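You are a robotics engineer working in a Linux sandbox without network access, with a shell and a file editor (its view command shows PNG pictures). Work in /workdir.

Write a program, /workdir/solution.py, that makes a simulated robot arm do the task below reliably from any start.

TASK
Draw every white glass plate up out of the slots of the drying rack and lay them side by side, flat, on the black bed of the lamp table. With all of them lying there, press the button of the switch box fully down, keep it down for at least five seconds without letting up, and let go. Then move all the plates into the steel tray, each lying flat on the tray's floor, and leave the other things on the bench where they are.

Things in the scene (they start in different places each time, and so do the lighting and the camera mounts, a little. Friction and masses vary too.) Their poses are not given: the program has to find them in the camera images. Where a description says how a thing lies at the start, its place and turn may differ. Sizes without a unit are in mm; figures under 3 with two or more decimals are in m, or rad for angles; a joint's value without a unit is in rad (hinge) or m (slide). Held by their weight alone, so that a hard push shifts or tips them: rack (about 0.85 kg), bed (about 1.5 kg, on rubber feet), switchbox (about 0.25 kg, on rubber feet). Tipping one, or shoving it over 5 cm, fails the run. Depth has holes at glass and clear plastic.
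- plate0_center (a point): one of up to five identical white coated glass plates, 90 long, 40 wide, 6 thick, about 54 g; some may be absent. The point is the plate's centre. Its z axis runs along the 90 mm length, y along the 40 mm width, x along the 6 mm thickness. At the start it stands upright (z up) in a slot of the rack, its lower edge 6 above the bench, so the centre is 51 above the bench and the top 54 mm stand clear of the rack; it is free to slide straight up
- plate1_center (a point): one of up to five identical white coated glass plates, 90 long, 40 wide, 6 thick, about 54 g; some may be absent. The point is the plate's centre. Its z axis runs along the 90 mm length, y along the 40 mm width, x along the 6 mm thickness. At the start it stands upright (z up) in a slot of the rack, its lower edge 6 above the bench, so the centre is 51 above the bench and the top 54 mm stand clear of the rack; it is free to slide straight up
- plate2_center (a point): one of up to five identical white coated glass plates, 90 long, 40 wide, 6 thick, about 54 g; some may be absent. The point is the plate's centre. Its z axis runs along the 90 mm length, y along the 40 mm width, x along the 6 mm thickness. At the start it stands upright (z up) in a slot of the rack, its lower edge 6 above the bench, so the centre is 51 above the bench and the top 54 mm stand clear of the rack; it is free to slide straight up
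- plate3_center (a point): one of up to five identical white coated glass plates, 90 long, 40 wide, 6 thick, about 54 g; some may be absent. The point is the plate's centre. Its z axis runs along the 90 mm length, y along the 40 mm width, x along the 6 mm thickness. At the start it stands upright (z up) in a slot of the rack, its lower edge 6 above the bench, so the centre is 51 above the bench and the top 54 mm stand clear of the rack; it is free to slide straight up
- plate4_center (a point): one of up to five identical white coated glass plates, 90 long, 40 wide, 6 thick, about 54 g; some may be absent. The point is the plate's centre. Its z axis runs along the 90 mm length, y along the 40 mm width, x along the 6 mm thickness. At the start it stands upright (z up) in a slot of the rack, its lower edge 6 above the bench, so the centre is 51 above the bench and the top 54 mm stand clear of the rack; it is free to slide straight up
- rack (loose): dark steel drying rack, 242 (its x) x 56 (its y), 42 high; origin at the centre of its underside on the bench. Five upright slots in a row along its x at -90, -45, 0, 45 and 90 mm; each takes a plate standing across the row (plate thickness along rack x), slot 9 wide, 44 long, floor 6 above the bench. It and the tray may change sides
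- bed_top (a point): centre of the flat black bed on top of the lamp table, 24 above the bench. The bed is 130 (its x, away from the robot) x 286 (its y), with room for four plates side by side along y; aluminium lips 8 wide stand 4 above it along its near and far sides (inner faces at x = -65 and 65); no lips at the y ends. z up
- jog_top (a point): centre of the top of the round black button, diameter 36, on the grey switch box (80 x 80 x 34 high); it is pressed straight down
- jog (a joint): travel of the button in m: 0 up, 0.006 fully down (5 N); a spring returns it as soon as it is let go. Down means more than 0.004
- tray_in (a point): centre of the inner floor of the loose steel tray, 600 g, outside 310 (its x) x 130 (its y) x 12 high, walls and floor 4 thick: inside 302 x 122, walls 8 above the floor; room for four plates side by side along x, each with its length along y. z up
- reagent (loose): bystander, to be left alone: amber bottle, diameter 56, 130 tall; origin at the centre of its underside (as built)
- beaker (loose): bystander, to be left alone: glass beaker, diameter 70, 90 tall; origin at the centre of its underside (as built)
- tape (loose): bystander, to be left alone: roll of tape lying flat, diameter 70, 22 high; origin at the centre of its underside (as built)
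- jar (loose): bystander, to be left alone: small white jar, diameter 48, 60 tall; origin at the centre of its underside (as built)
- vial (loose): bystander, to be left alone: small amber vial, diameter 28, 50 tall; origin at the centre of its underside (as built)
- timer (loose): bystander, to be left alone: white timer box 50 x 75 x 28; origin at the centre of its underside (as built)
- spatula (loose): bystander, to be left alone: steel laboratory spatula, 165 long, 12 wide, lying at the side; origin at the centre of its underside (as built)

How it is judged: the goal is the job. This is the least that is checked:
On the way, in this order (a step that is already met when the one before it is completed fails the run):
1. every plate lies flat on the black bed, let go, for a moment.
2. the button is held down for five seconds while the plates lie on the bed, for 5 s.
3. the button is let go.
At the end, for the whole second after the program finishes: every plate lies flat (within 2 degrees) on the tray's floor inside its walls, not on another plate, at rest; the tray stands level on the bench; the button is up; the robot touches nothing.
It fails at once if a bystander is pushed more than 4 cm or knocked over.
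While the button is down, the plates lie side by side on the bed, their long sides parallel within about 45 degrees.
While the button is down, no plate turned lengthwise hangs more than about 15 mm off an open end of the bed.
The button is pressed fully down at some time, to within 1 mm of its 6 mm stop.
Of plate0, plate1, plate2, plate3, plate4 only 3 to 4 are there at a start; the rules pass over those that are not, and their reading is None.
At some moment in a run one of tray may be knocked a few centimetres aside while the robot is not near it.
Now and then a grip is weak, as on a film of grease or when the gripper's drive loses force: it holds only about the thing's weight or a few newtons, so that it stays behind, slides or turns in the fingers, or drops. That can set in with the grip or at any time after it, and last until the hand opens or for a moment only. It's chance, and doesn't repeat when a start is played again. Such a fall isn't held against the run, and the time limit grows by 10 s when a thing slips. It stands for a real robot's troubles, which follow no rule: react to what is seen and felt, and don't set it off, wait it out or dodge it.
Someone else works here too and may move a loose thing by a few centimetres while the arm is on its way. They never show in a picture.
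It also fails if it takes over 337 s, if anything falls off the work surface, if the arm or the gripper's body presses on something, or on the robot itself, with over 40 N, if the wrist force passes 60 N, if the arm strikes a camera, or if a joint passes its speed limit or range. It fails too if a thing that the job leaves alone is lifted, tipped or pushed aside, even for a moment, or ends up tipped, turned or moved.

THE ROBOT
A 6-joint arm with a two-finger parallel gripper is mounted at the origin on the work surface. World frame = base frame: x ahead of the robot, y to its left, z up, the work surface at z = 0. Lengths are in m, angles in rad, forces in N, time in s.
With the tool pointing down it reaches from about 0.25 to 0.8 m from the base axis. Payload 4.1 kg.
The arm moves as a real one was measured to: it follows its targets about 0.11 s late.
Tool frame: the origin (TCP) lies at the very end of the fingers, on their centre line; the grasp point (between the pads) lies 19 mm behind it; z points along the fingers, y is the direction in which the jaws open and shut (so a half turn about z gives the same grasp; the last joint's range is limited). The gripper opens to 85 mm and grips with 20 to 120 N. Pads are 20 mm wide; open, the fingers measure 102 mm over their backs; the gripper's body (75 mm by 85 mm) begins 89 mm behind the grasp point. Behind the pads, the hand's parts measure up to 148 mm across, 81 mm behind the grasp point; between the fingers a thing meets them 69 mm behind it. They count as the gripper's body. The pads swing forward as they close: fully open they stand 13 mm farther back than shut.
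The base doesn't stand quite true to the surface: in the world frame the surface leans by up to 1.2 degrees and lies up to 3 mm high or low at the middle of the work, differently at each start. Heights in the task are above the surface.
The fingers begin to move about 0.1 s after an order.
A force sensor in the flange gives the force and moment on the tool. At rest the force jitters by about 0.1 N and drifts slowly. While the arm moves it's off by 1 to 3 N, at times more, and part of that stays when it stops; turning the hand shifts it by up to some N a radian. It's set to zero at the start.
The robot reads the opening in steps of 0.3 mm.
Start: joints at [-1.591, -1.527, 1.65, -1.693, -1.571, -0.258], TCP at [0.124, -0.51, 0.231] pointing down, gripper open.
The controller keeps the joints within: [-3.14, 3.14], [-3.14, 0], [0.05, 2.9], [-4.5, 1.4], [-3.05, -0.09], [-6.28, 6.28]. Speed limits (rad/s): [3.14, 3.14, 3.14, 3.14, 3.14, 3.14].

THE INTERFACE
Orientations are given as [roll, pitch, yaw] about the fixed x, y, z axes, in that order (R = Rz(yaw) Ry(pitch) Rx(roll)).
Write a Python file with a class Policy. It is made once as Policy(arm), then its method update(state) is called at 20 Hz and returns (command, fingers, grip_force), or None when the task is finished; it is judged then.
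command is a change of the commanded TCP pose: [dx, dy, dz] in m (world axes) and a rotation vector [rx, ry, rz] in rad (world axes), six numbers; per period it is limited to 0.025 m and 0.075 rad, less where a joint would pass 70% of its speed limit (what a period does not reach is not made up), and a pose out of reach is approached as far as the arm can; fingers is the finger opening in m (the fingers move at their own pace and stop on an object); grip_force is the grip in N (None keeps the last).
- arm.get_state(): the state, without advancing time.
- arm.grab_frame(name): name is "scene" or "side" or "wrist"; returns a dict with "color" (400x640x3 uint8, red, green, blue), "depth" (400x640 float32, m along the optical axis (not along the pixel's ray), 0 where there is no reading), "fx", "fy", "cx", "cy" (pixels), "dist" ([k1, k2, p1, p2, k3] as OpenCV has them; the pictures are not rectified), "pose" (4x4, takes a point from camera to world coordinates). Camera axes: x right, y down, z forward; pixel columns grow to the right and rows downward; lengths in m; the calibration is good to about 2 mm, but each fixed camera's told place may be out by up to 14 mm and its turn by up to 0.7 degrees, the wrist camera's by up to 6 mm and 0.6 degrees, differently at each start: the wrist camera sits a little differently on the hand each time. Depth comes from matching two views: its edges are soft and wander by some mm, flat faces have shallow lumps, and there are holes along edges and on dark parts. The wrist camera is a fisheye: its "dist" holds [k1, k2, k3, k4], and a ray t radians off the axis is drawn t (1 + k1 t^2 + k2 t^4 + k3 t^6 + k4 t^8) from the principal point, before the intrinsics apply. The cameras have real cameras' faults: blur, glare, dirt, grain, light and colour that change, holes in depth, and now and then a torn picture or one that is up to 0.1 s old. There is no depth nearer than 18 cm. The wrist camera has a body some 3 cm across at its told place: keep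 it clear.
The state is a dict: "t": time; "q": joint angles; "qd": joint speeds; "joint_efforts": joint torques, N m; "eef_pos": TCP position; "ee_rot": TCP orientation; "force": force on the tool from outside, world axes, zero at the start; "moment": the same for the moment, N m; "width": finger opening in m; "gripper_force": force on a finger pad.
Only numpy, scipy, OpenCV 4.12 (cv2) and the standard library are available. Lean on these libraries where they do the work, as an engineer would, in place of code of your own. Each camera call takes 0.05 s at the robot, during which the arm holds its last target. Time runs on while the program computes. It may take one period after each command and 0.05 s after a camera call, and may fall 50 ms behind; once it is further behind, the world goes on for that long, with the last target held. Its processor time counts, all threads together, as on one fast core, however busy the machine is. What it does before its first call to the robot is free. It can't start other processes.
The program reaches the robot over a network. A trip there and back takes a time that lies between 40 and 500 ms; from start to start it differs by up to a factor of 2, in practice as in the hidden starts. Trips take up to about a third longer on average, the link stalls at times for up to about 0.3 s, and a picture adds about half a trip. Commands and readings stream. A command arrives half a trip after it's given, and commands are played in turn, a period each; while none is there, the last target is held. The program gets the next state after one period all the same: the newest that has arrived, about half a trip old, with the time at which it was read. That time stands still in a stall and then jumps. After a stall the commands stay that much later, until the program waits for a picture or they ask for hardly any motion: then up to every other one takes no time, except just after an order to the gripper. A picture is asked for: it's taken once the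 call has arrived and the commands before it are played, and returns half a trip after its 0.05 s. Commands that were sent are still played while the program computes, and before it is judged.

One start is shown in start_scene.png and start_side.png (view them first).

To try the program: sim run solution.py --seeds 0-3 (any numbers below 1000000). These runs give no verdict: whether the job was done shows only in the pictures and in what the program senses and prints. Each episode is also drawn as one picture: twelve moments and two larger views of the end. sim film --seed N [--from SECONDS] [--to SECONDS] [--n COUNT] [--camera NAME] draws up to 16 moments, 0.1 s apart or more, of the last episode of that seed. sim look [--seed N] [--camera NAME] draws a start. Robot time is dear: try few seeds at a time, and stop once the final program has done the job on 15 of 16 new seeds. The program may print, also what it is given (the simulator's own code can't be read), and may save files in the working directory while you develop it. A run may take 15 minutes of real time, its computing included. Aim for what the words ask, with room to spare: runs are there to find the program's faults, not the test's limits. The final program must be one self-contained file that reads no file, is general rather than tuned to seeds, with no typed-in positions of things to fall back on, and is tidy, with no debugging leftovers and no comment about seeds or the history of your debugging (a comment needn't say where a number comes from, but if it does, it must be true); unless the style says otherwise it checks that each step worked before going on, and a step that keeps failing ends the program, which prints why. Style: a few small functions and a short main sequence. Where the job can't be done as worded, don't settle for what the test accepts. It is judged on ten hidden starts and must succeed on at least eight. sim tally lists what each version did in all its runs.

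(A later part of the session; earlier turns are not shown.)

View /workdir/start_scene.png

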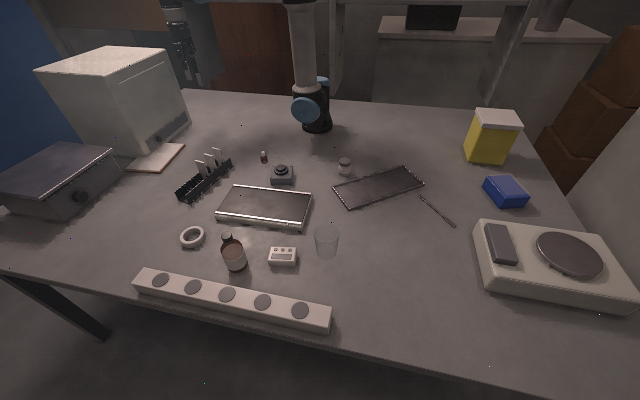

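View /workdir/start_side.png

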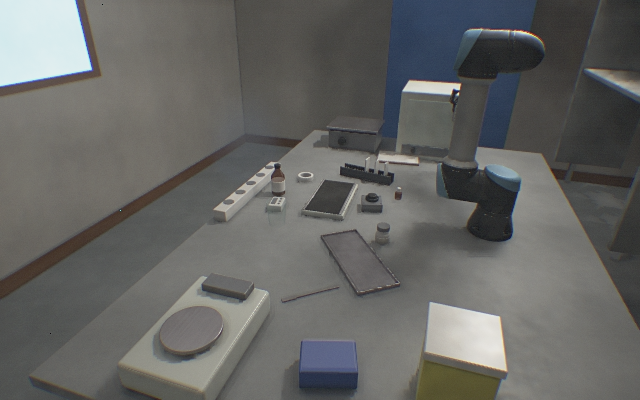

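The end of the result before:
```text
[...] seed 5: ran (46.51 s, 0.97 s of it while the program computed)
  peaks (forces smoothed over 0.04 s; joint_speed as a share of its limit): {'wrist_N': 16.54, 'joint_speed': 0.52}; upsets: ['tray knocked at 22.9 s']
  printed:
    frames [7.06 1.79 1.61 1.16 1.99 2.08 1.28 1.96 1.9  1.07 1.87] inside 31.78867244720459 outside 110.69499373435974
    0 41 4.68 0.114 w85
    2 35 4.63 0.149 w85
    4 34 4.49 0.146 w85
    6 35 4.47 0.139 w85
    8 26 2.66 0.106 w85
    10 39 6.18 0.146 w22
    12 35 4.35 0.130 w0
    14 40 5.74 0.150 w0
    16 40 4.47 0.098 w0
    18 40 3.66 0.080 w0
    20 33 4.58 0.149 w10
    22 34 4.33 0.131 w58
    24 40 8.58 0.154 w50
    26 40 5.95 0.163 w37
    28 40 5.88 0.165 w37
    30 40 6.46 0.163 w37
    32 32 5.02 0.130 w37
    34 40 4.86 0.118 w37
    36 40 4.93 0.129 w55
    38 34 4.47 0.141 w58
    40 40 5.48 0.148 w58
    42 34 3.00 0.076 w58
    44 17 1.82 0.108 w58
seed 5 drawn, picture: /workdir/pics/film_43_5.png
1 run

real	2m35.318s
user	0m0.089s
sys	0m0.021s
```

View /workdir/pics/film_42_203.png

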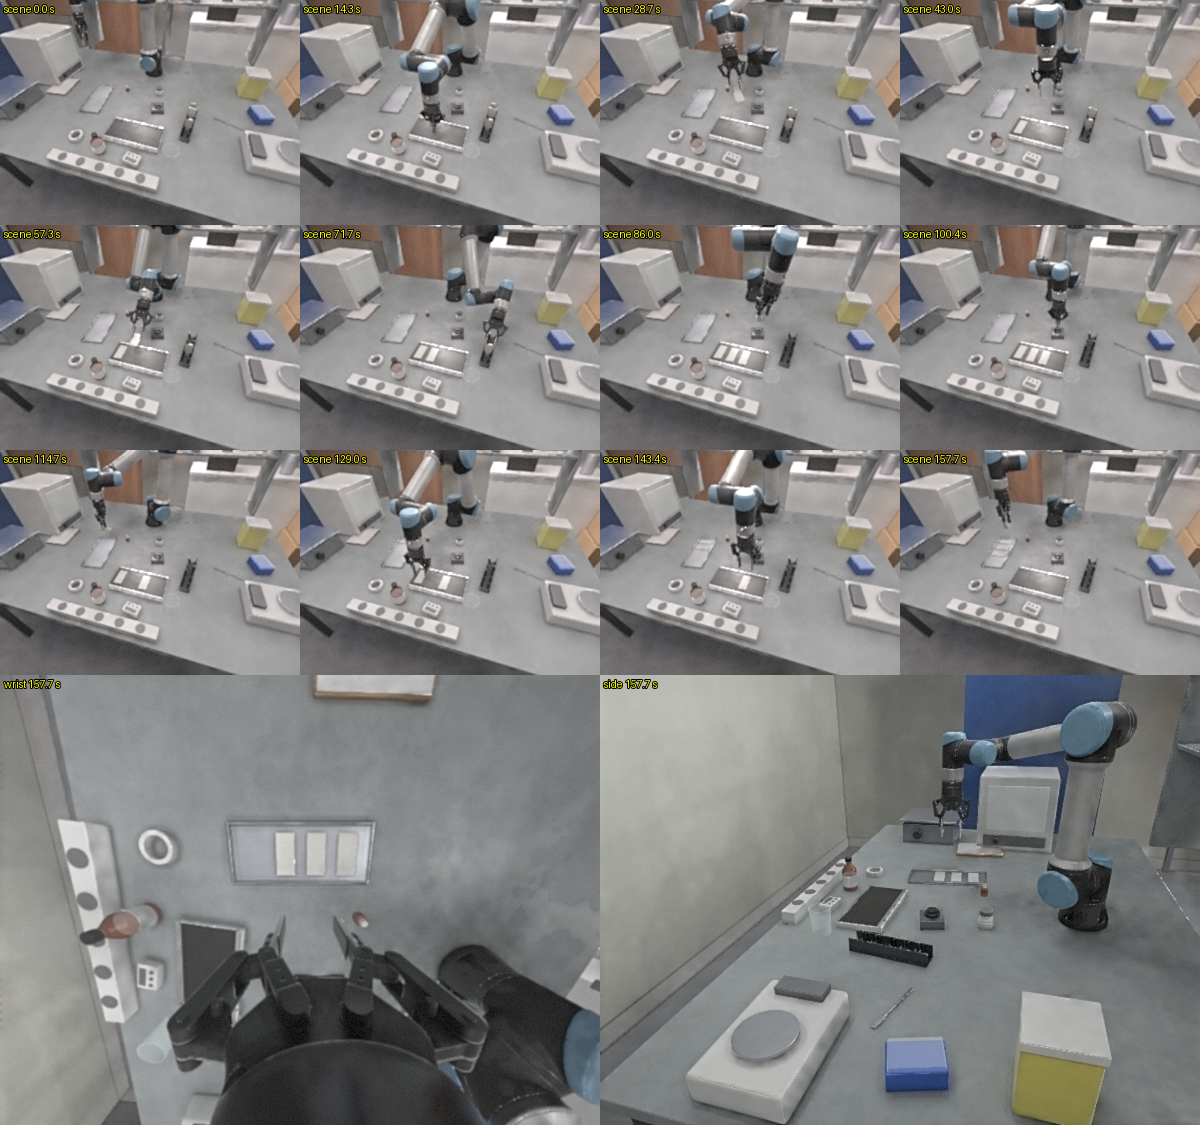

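```bash
cd /workdir; md5sum solution.py; time sim run solution.py --seeds 204-206; time sim run solution.py --seeds 207-209
cat > dev/mont.py <<'E'
import cv2,numpy as np,sys,glob
ims=[]
for s in sys.argv[2:]:
    i=cv2.imread(sorted(glob.glob(f'pics/film_*_{s}.png'))[-1]); i=np.vstack([i[225:450],i[450:675],i[725:1025]]); cv2.putText(i,s,(1120,30),0,.9,(0,0,255),2); ims.append(i)
cv2.imwrite(sys.argv[1],np.vstack(ims))
E
python3 dev/mont.py pics/m1.png 204 205 206; python3 dev/mont.py pics/m2.png 207 208 209
```

View /workdir/pics/m1.png

View /workdir/pics/m2.png

```text
61741f96f9d8e367f768c6b03c90c144  solution.py
seed 204: ran (195.02 s, 4.26 s of it while the program computed)
  peaks (forces smoothed over 0.04 s; joint_speed as a share of its limit): {'wrist_N': 20.18, 'joint_speed': 0.49}; upsets: ['tray knocked at 54.9 s']
  printed:
    At 66 s the plate was not seen again from close by; trying again.
    Done: 4 plates lie in the tray.
seed 205: ran (148.94 s, 2.38 s of it while the program computed)
  peaks (forces smoothed over 0.04 s; joint_speed as a share of its limit): {'wrist_N': 18.06, 'joint_speed': 0.5}; upsets: ['bed was moved 21 mm at 11.5 s', 'tray knocked at 48.6 s']
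  printed:
    Done: 3 plates lie in the tray.
seed 206: ran (197.9 s, 3.25 s of it while the program computed)
  peaks (forces smoothed over 0.04 s; joint_speed as a share of its limit): {'wrist_N': 22.45, 'joint_speed': 0.52}; upsets: ['bed was moved 22 mm at 12.9 s', 'tray knocked at 56.7 s']
  printed:
    At 74 s the plate slipped while it was lifted; trying again.
    Done: 4 plates lie in the tray.
seed 204 drawn, picture: /workdir/pics/film_46_204.png
seed 205 drawn, picture: /workdir/pics/film_46_205.png
seed 206 drawn, picture: /workdir/pics/film_46_206.png
3 run
seed 207: ran (207.48 s, 2.94 s of it while the program computed)
  peaks (forces smoothed over 0.04 s; joint_speed as a share of its limit): {'wrist_N': 19.09, 'joint_speed': 0.53}; upsets: ['tray knocked at 8.2 s', 'bed was moved 16 mm at 11.3 s']
  printed:
    Done: 4 plates lie in the tray.
seed 208: ran (199.57 s, 3.53 s of it while the program computed)
  peaks (forces smoothed over 0.04 s; joint_speed as a share of its limit): {'wrist_N': 20.82, 'joint_speed': 0.56}; upsets: ['tray knocked at 43.8 s']
  printed:
    Done: 4 plates lie in the tray.
seed 209: ran (190.29 s, 3.11 s of it while the program computed)
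  peaks (forces smoothed over 0.04 s; joint_speed as a share of its limit): {'wrist_N': 19.3, 'joint_speed': 0.53}
  printed:
    At 143 s the plate slipped while it was lifted; trying again.
    Done: 4 plates lie in the tray.
seed 207 drawn, picture: /workdir/pics/film_49_207.png
seed 208 drawn, picture: /workdir/pics/film_49_208.png
seed 209 drawn, picture: /workdir/pics/film_49_209.png
3 run

real	12m9.369s
user	0m0.088s
sys	0m0.033s

real	12m50.561s
user	0m0.081s
sys	0m0.024s
```

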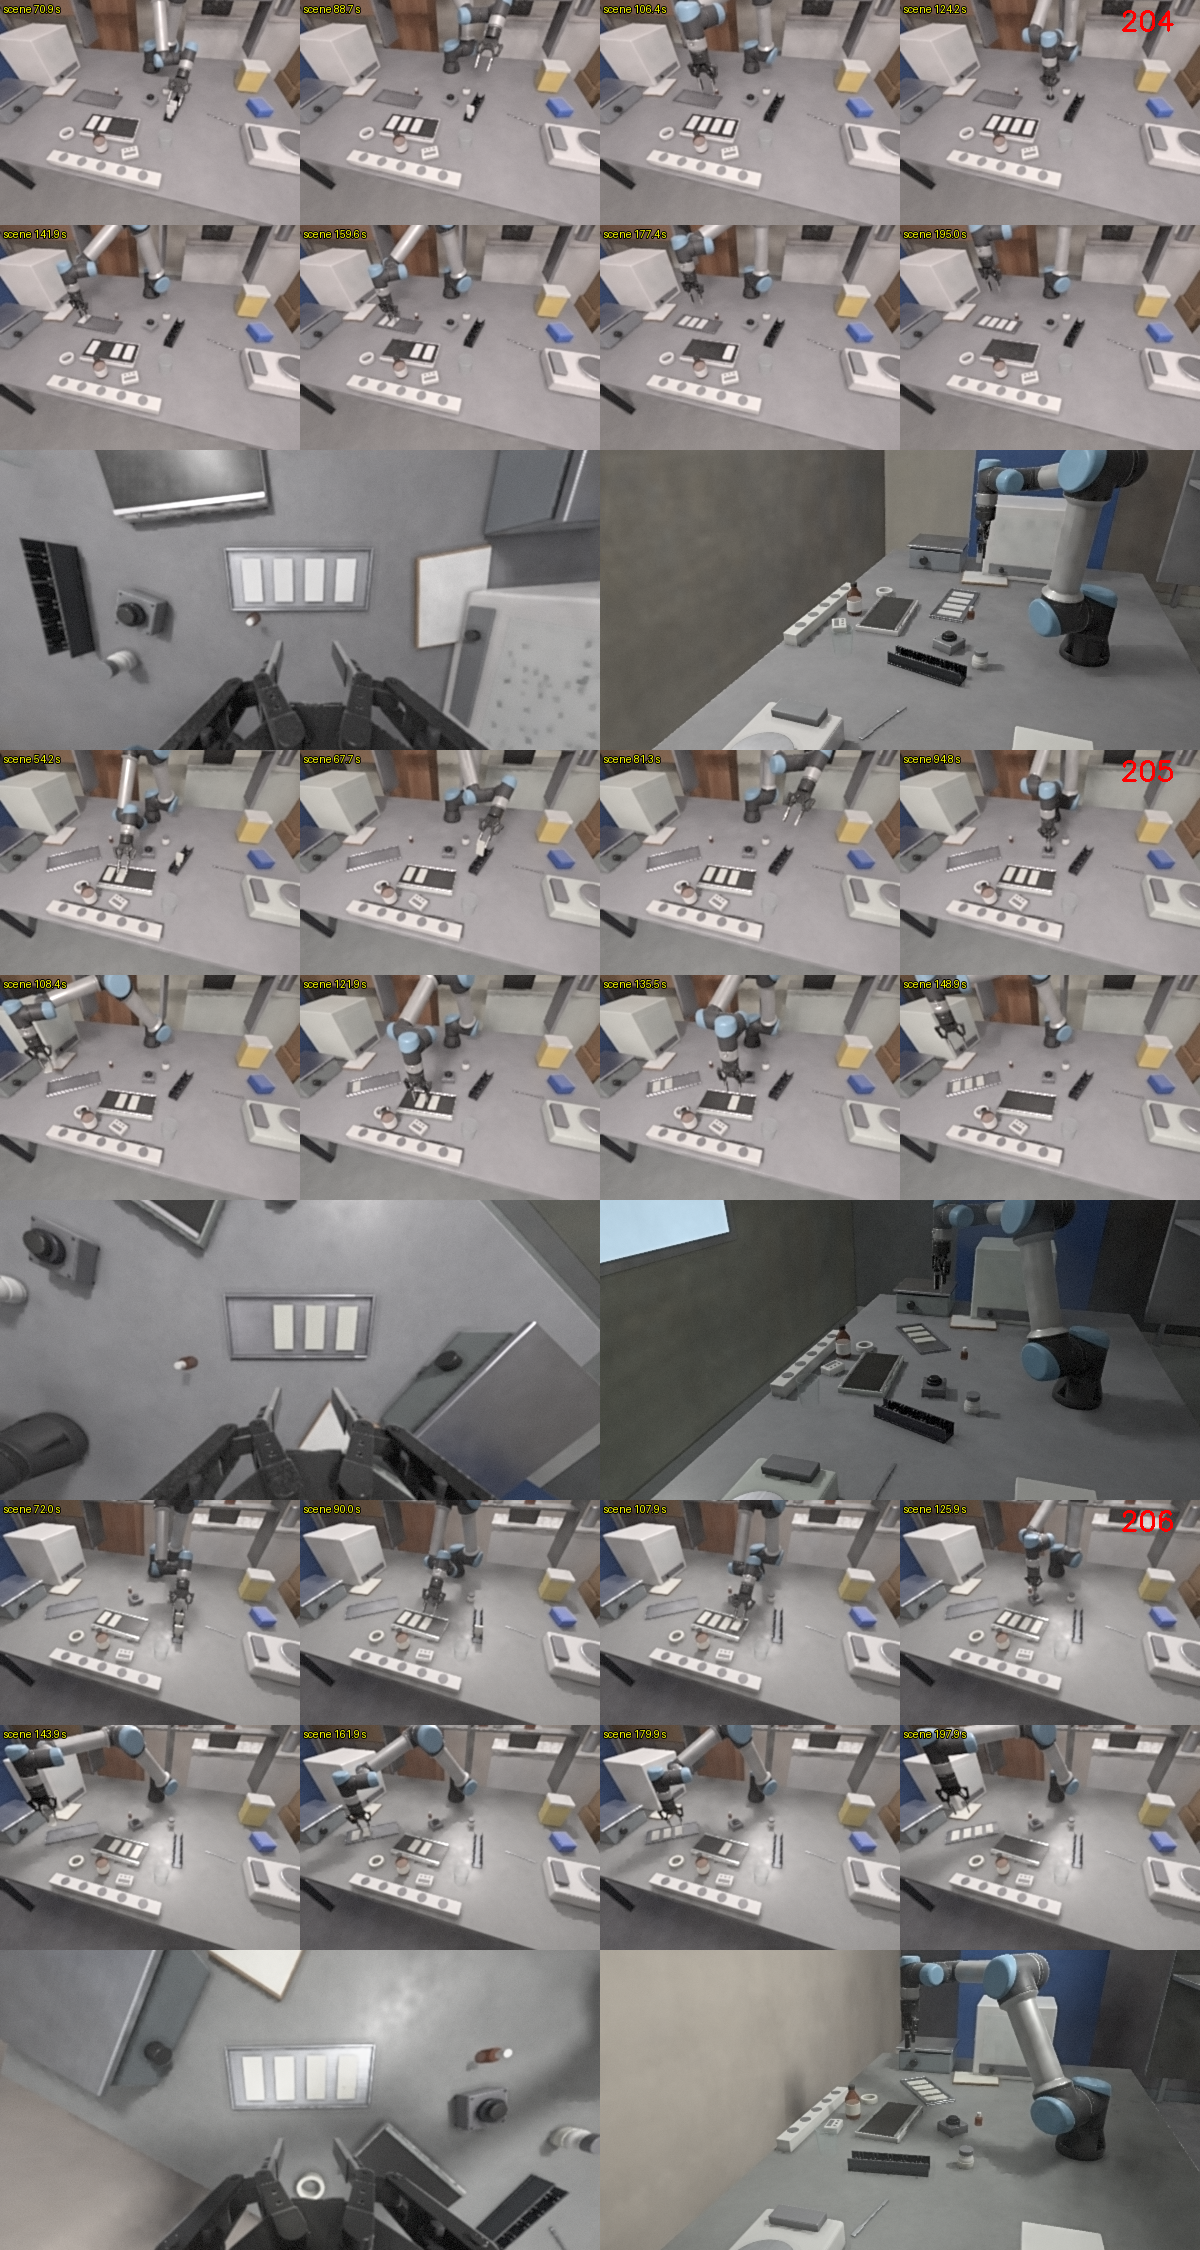

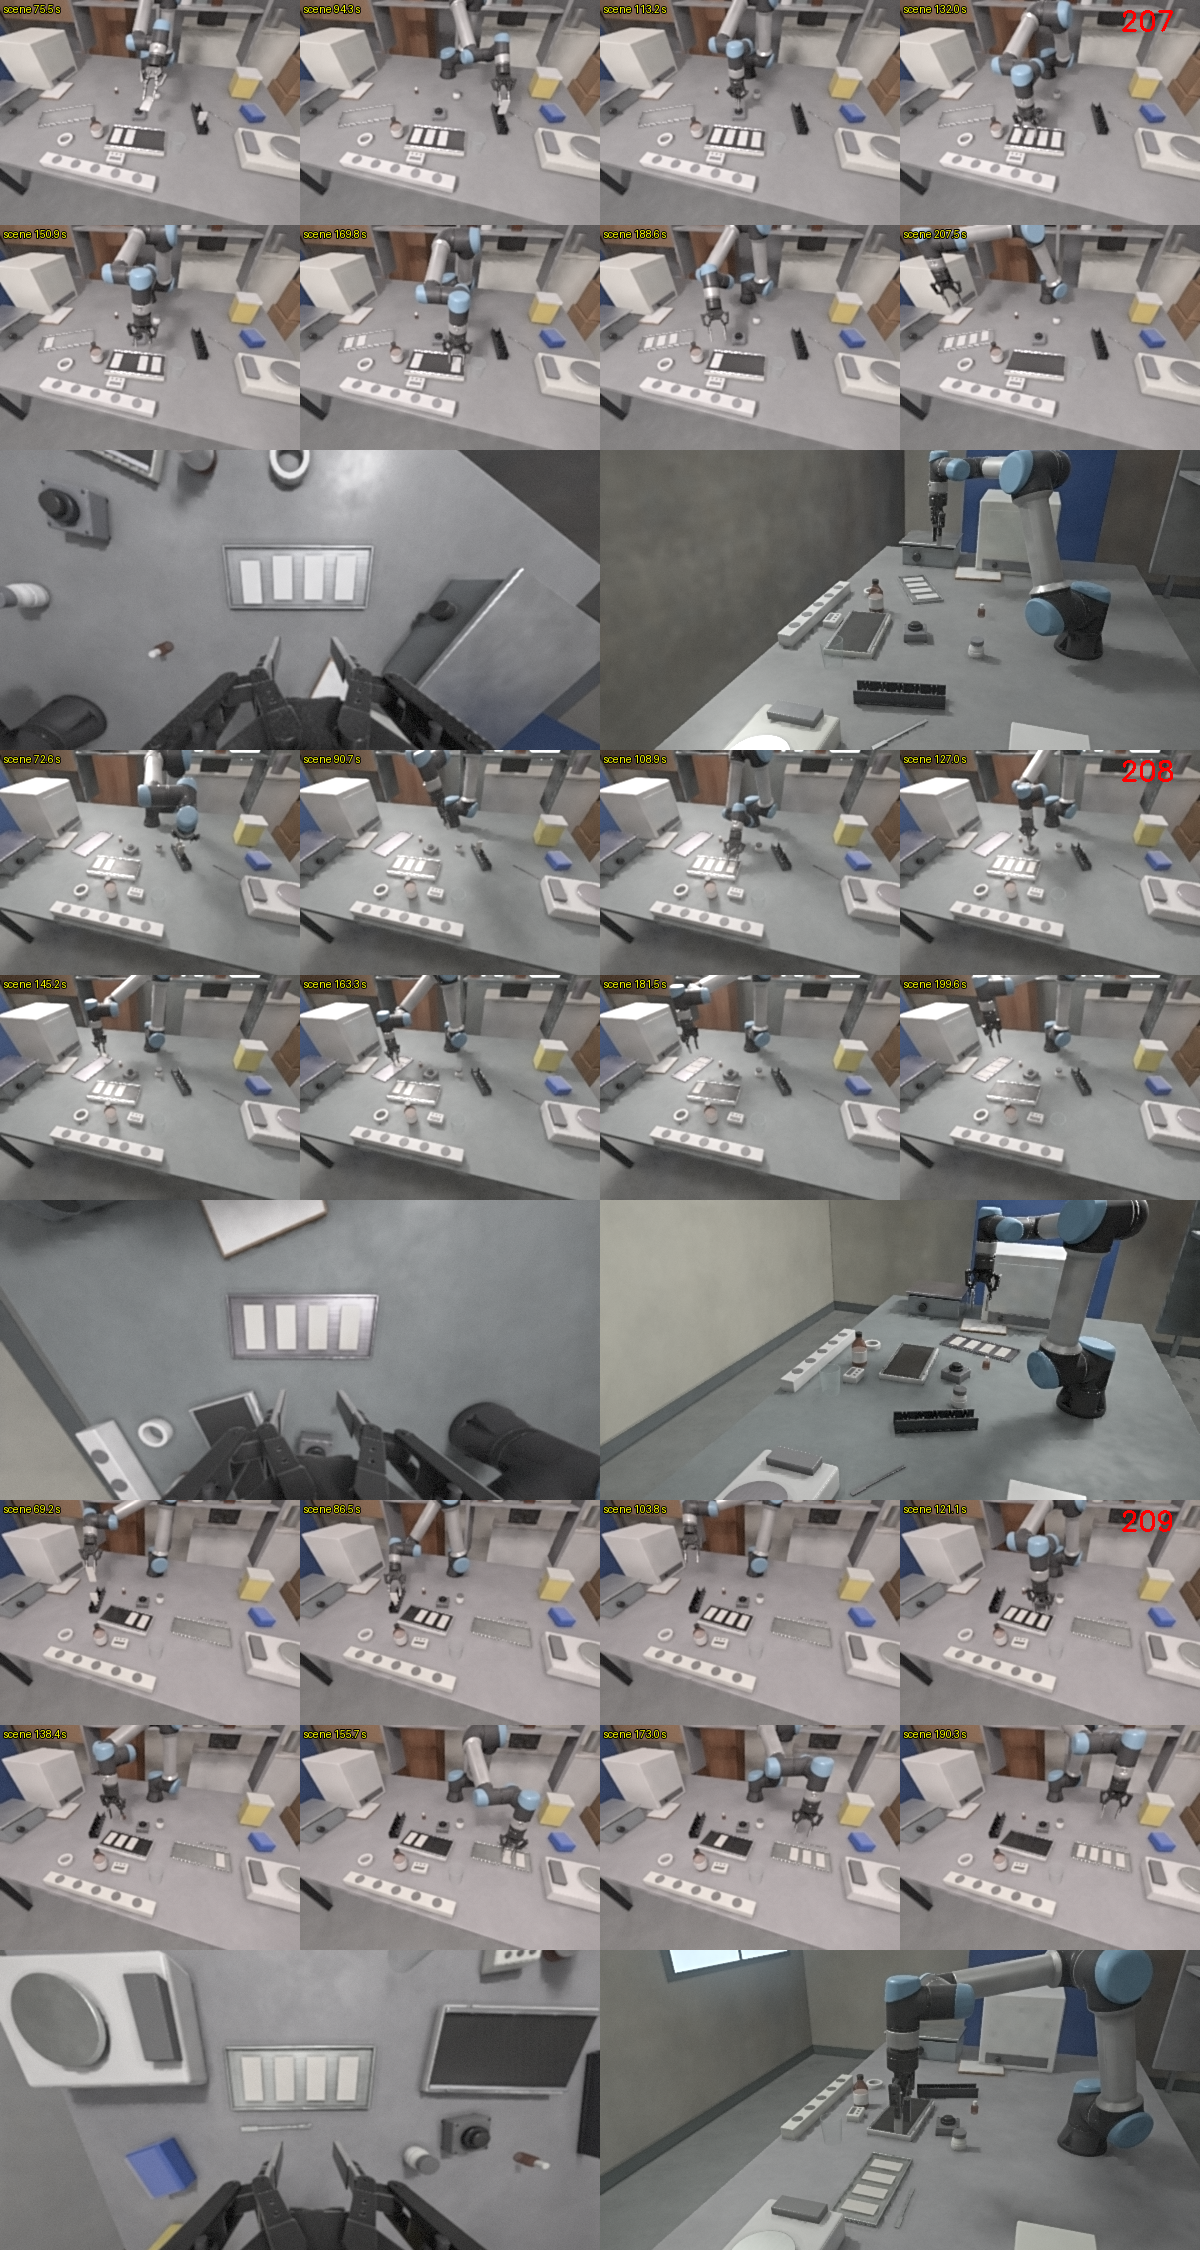

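```bash
cd /workdir; sim tally | tail -3; time sim run solution.py --seeds 210-212; time sim run solution.py --seeds 213-215; python3 dev/mont.py pics/m1.png 210 211 212; python3 dev/mont.py pics/m2.png 213 214 215; python3 -c "
import cv2
i=cv2.imread('pics/film_49_207.png')[805:900,210:390]; cv2.imwrite('pics/z.png',cv2.resize(i,None,fx=6,fy=6,interpolation=cv2.INTER_CUBIC))"; sim tally | tail -3; md5sum solution.py
```

View /workdir/pics/m1.png

View /workdir/pics/m2.png

View /workdir/pics/z.png

```text
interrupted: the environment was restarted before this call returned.
```

```text
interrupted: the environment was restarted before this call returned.
```

```text
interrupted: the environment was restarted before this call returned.
```

```text
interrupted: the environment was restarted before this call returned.
```

Call bash:
```json
{"restart": true}
```

```bash
cd /workdir; md5sum solution.py; python3 -c "import ast;ast.parse(open('solution.py').read());print('parses')"; grep -n "print(\|open(\|pickle\|TODO" solution.py; timeout 30 sim tally | tail -4; ls -lt pics | head -10; for d in $(ls -td /tmp/bash_jobs.*/*/ 2>/dev/null | head -4); do grep -l "seed 21[0-5]" $d/stdout 2>/dev/null | xargs -r cat; done; pgrep -af "sim run"
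```

```text
61741f96f9d8e367f768c6b03c90c144  solution.py
parses
682:            print(f"Stopped at {state['t']:.0f} s: {failure}")
691:        print(f"Done: {self.count} plates lie in the tray.")
970:        print(f"At {self.robot.state['t']:.0f} s {what}; trying again.")
version 9, dev/logged.py: 4 runs, on seeds 13,17-19; peak wrist force 22 N, highest fall 32 mm, largest shift of a thing to be left alone 0 mm
version 10, dev/logged.py: 8 runs, on seeds 100-107; peak wrist force 24 N, highest fall 0 mm, largest shift of a thing to be left alone 5 mm
version 11, solution.py as it stands: 16 runs, on seeds 200-215; peak wrist force 29 N, highest fall 0 mm, largest shift of a thing to be left alone 0 mm
version 12, dev/timed.py: 1 runs, on seeds 5; peak wrist force 16 N, highest fall 0 mm, largest shift of a thing to be left alone 0 mm
total 130040
-rw-r--r-- 1 agent agent 1711256 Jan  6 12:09 film_52_212.png
-rw-r--r-- 1 agent agent 1687484 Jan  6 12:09 film_52_211.png
-rw-r--r-- 1 agent agent 1693816 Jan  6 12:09 film_52_210.png
-rw-r--r-- 1 agent agent 4250041 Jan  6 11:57 m2.png
-rw-r--r-- 1 agent agent 4261337 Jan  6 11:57 m1.png
-rw-r--r-- 1 agent agent 1713380 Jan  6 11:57 film_49_209.png
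-rw-r--r-- 1 agent agent 1740838 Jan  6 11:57 film_49_208.png
-rw-r--r-- 1 agent agent 1711832 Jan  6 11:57 film_49_207.png
-rw-r--r-- 1 agent agent 1727956 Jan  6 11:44 film_46_206.png
version 10, dev/logged.py: 8 runs, on seeds 100-107; peak wrist force 24 N, highest fall 0 mm, largest shift of a thing to be left alone 5 mm
version 11, solution.py as it stands: 10 runs, on seeds 200-209; peak wrist force 29 N, highest fall 0 mm, largest shift of a thing to be left alone 0 mm
version 12, dev/timed.py: 1 runs, on seeds 5; peak wrist force 16 N, highest fall 0 mm, largest shift of a thing to be left alone 0 mm
seed 210: ran (152.28 s, 2.02 s of it while the program computed)
  peaks (forces smoothed over 0.04 s; joint_speed as a share of its limit): {'wrist_N': 20.49, 'joint_speed': 0.49}; upsets: ['bed was moved 23 mm at 11.9 s', 'tray knocked at 20.5 s']
  printed:
    Done: 3 plates lie in the tray.
seed 211: ran (161.07 s, 3.0 s of it while the program computed)
  peaks (forces smoothed over 0.04 s; joint_speed as a share of its limit): {'wrist_N': 20.53, 'joint_speed': 0.52}; upsets: ['bed was moved 22 mm at 12.5 s', 'tray knocked at 20.3 s']
  printed:
    Done: 3 plates lie in the tray.
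seed 212: ran (189.81 s, 3.79 s of it while the program computed)
  peaks (forces smoothed over 0.04 s; joint_speed as a share of its limit): {'wrist_N': 17.28, 'joint_speed': 0.51}
  printed:
    Done: 4 plates lie in the tray.
seed 210 drawn, picture: /workdir/pics/film_52_210.png
seed 211 drawn, picture: /workdir/pics/film_52_211.png
seed 212 drawn, picture: /workdir/pics/film_52_212.png
3 run
```

```bash
cd /workdir; python3 dev/mont.py pics/m1.png 210 211 212; python3 -c "
import cv2
i=cv2.imread('pics/film_49_207.png')[805:900,210:390]; cv2.imwrite('pics/z.png',cv2.resize(i,None,fx=6,fy=6,interpolation=cv2.INTER_CUBIC))"; for s in 213 214 215; do (timeout 45 sim film --seed $s --n 8 2>&1 | sed "s/^/$s: /") & done; wait
```

View /workdir/pics/m1.png

View /workdir/pics/z.png

```text
215: picture: /workdir/pics/part_26_215.png
214: picture: /workdir/pics/part_27_214.png
213: picture: /workdir/pics/part_28_213.png
```

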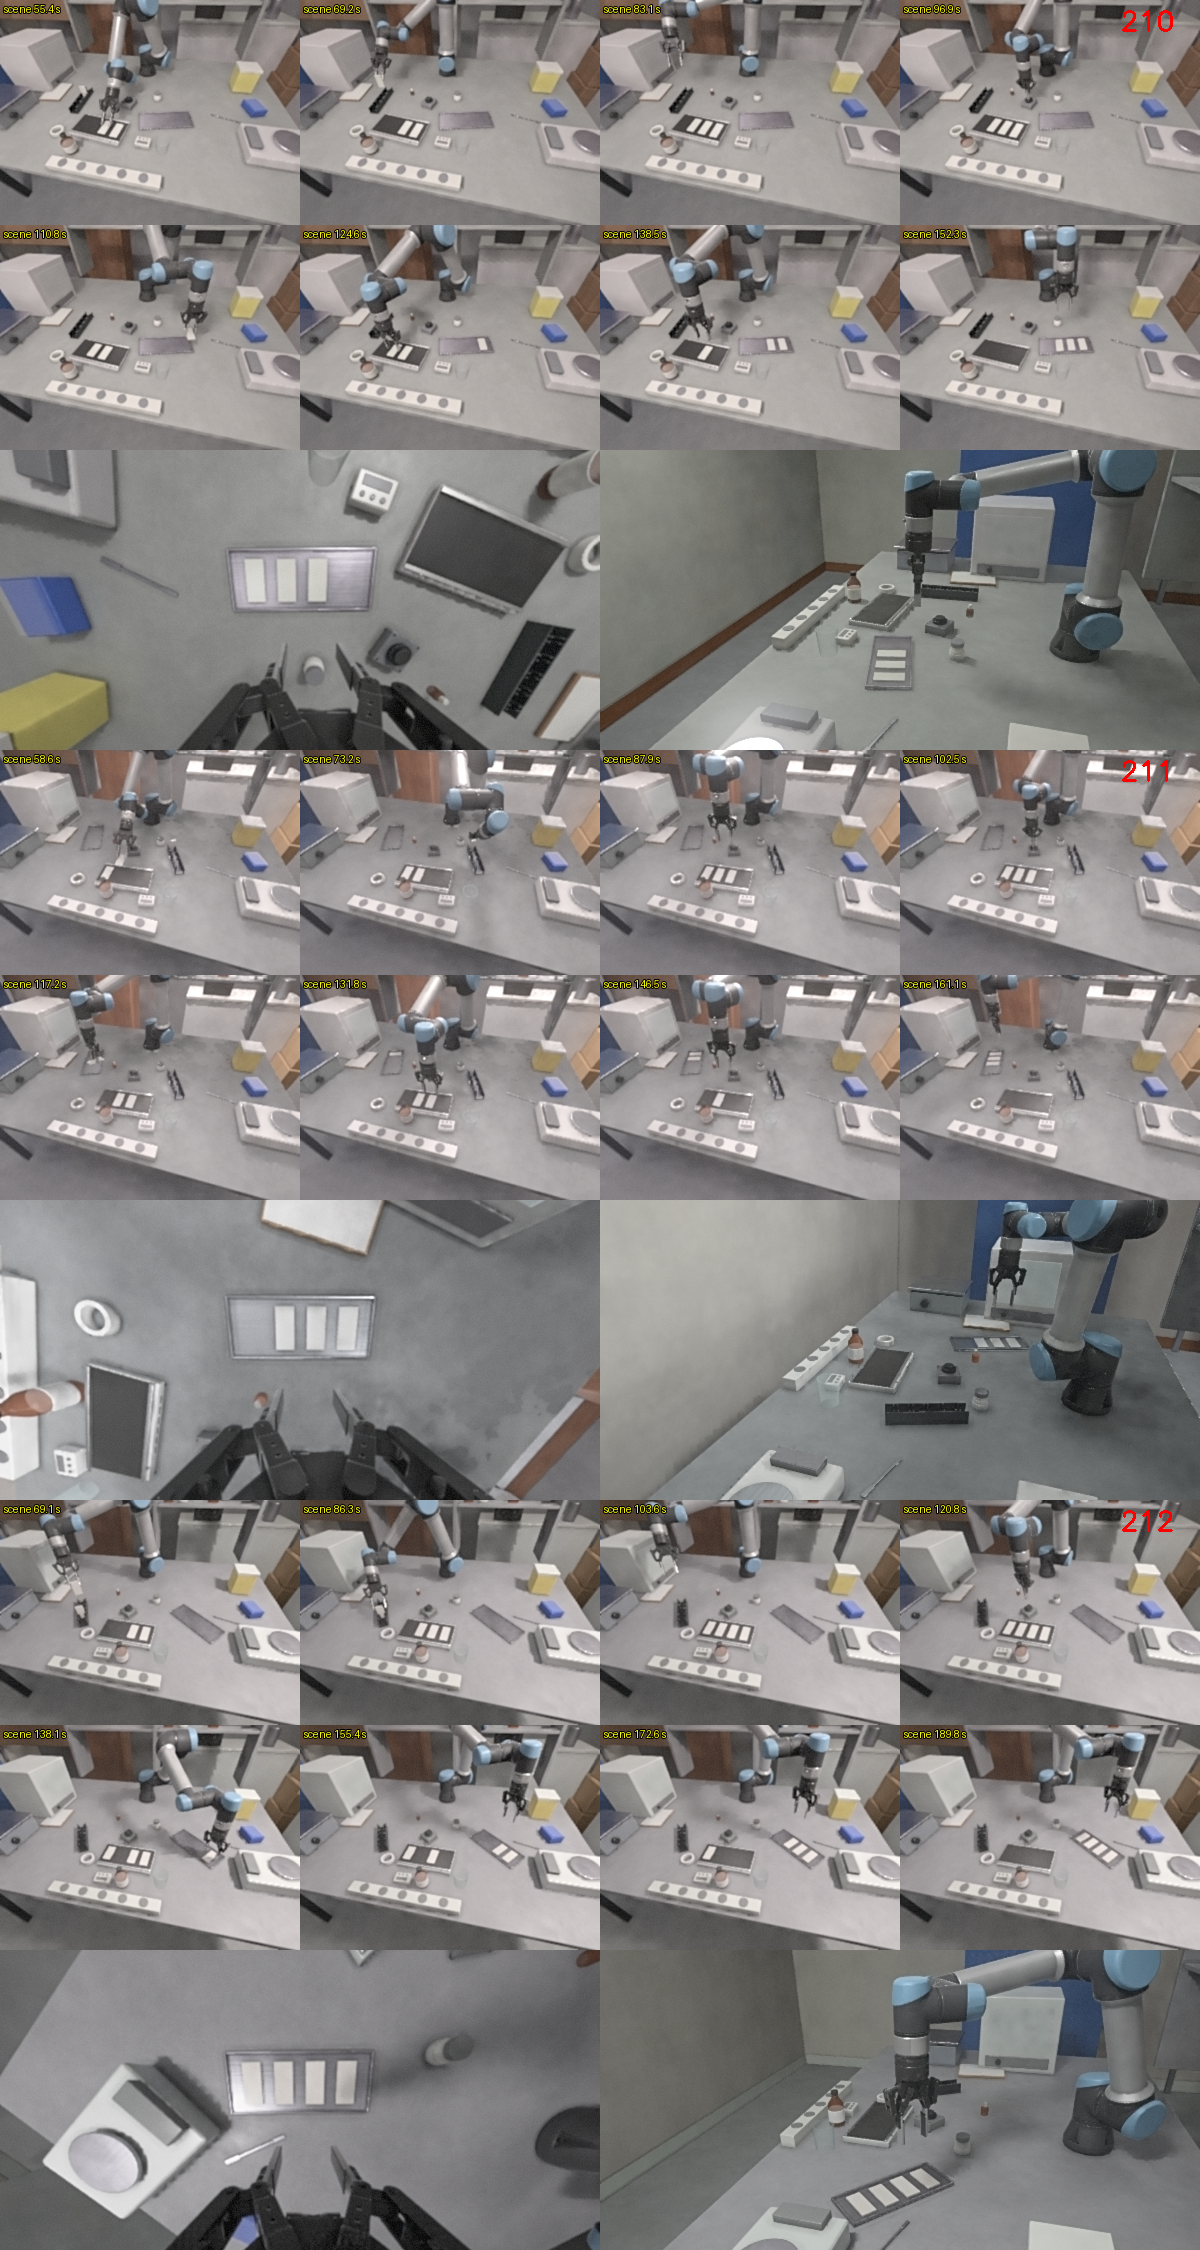

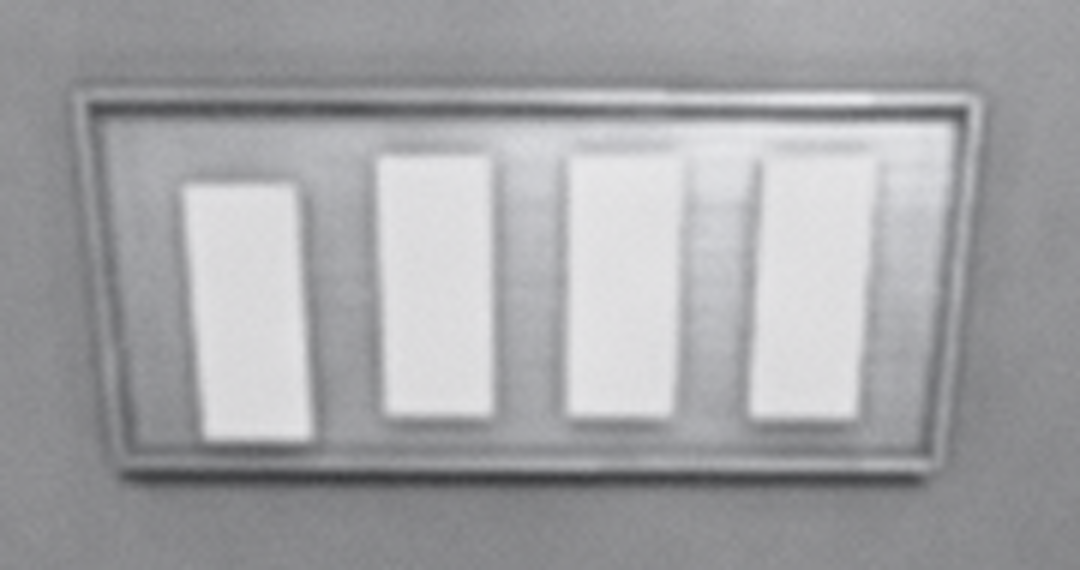

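```bash
cd /workdir; python3 -c "
import cv2,numpy as np
cv2.imwrite('pics/m2.png',np.vstack([cv2.imread('pics/'+f) for f in ('part_28_213.png','part_27_214.png','part_26_215.png')]))"
```

View /workdir/pics/m2.png

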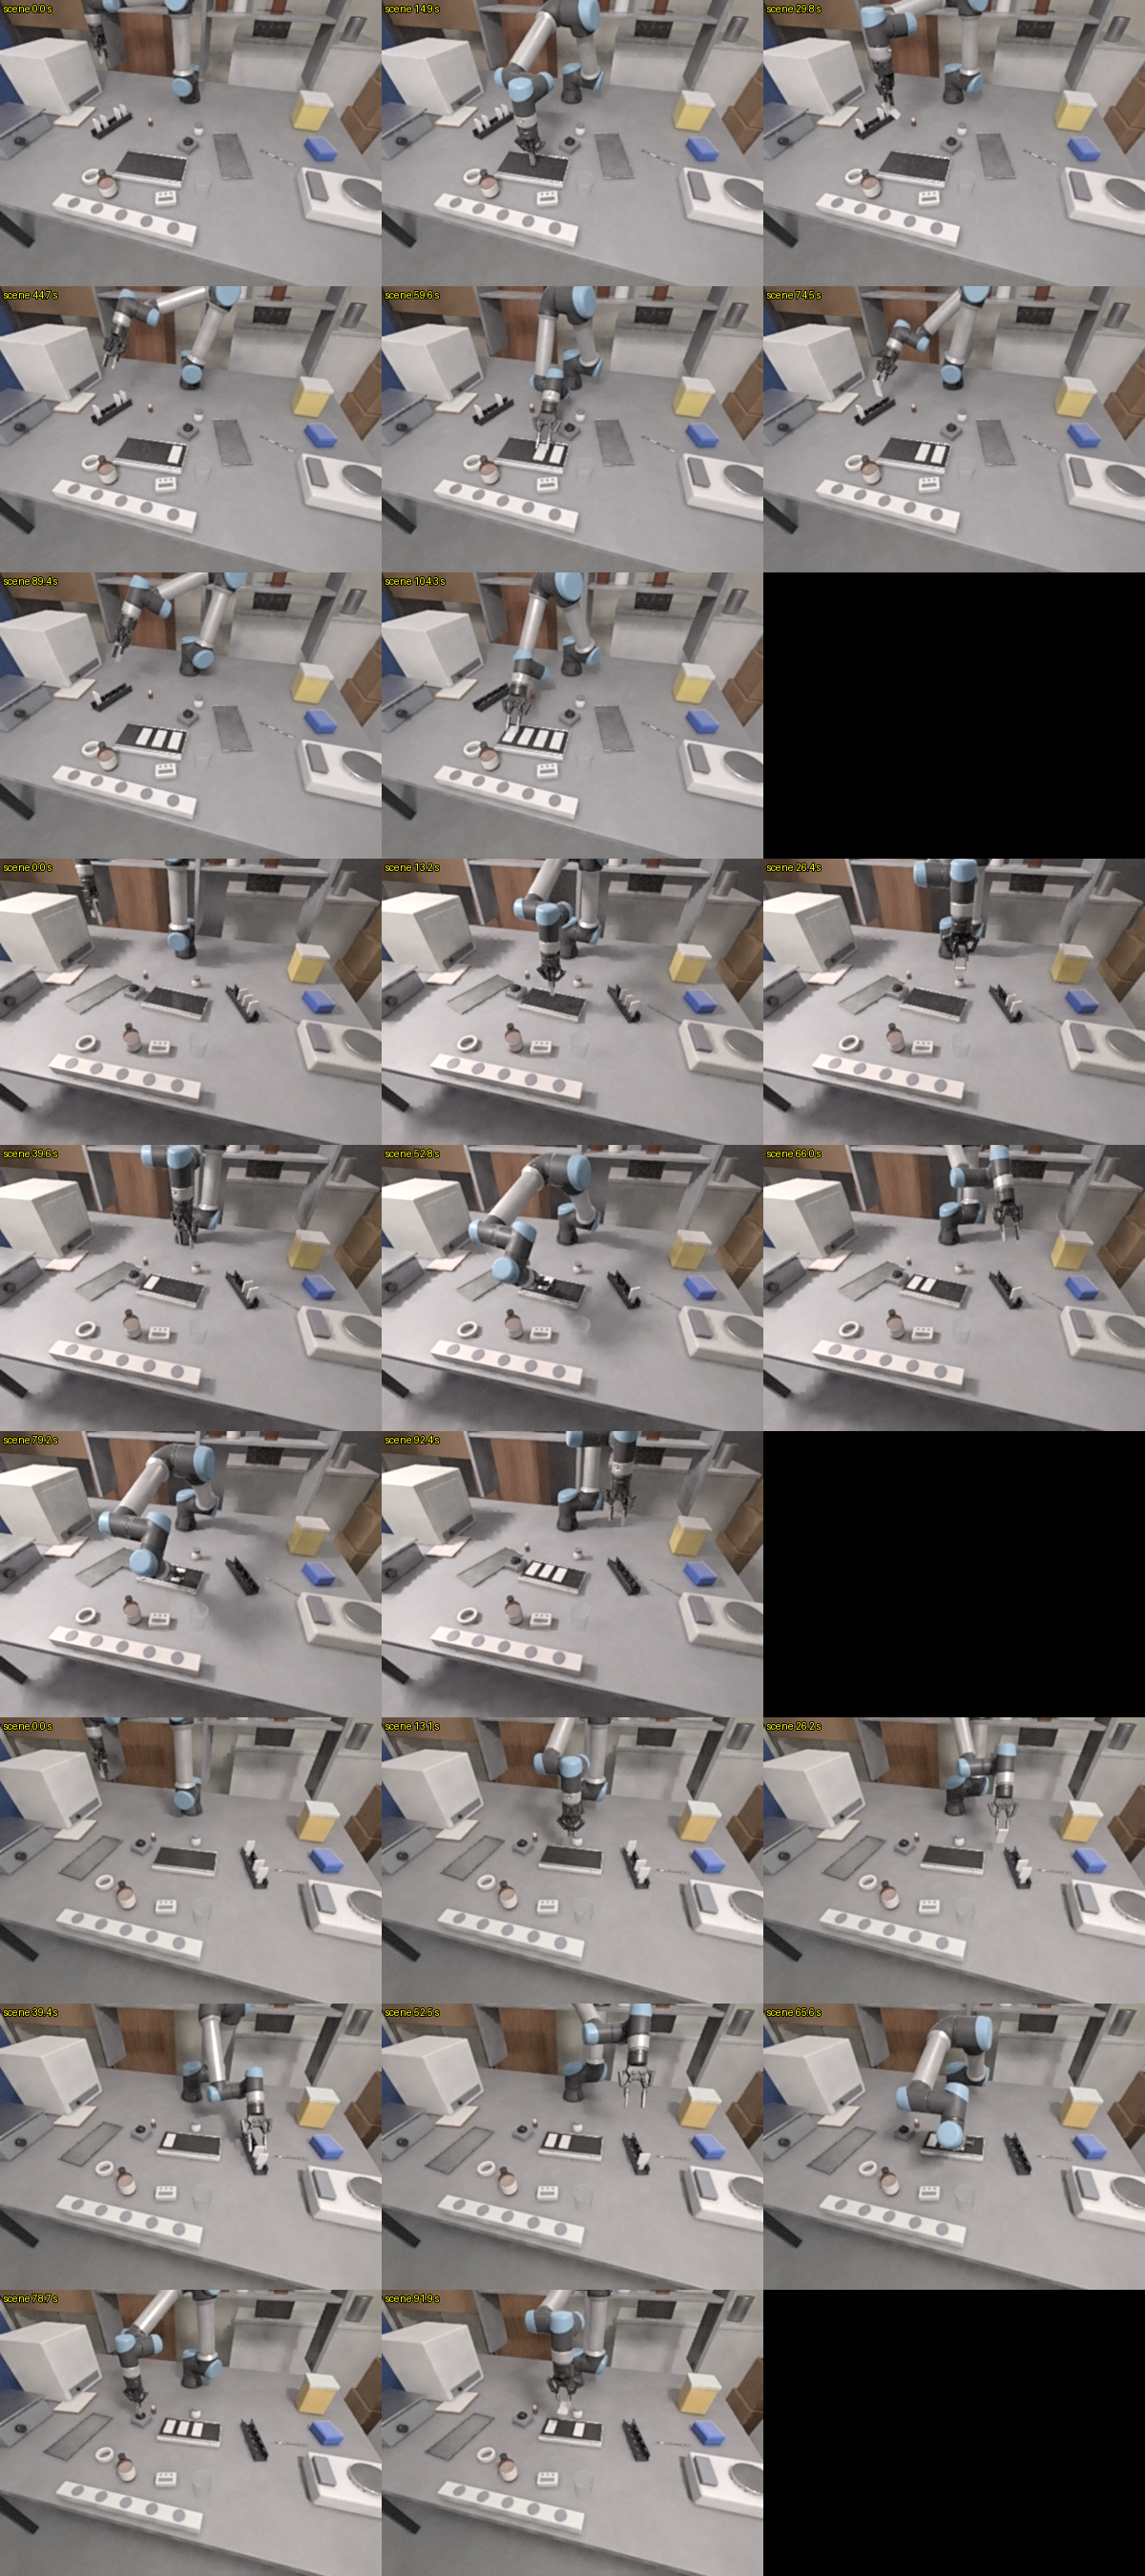

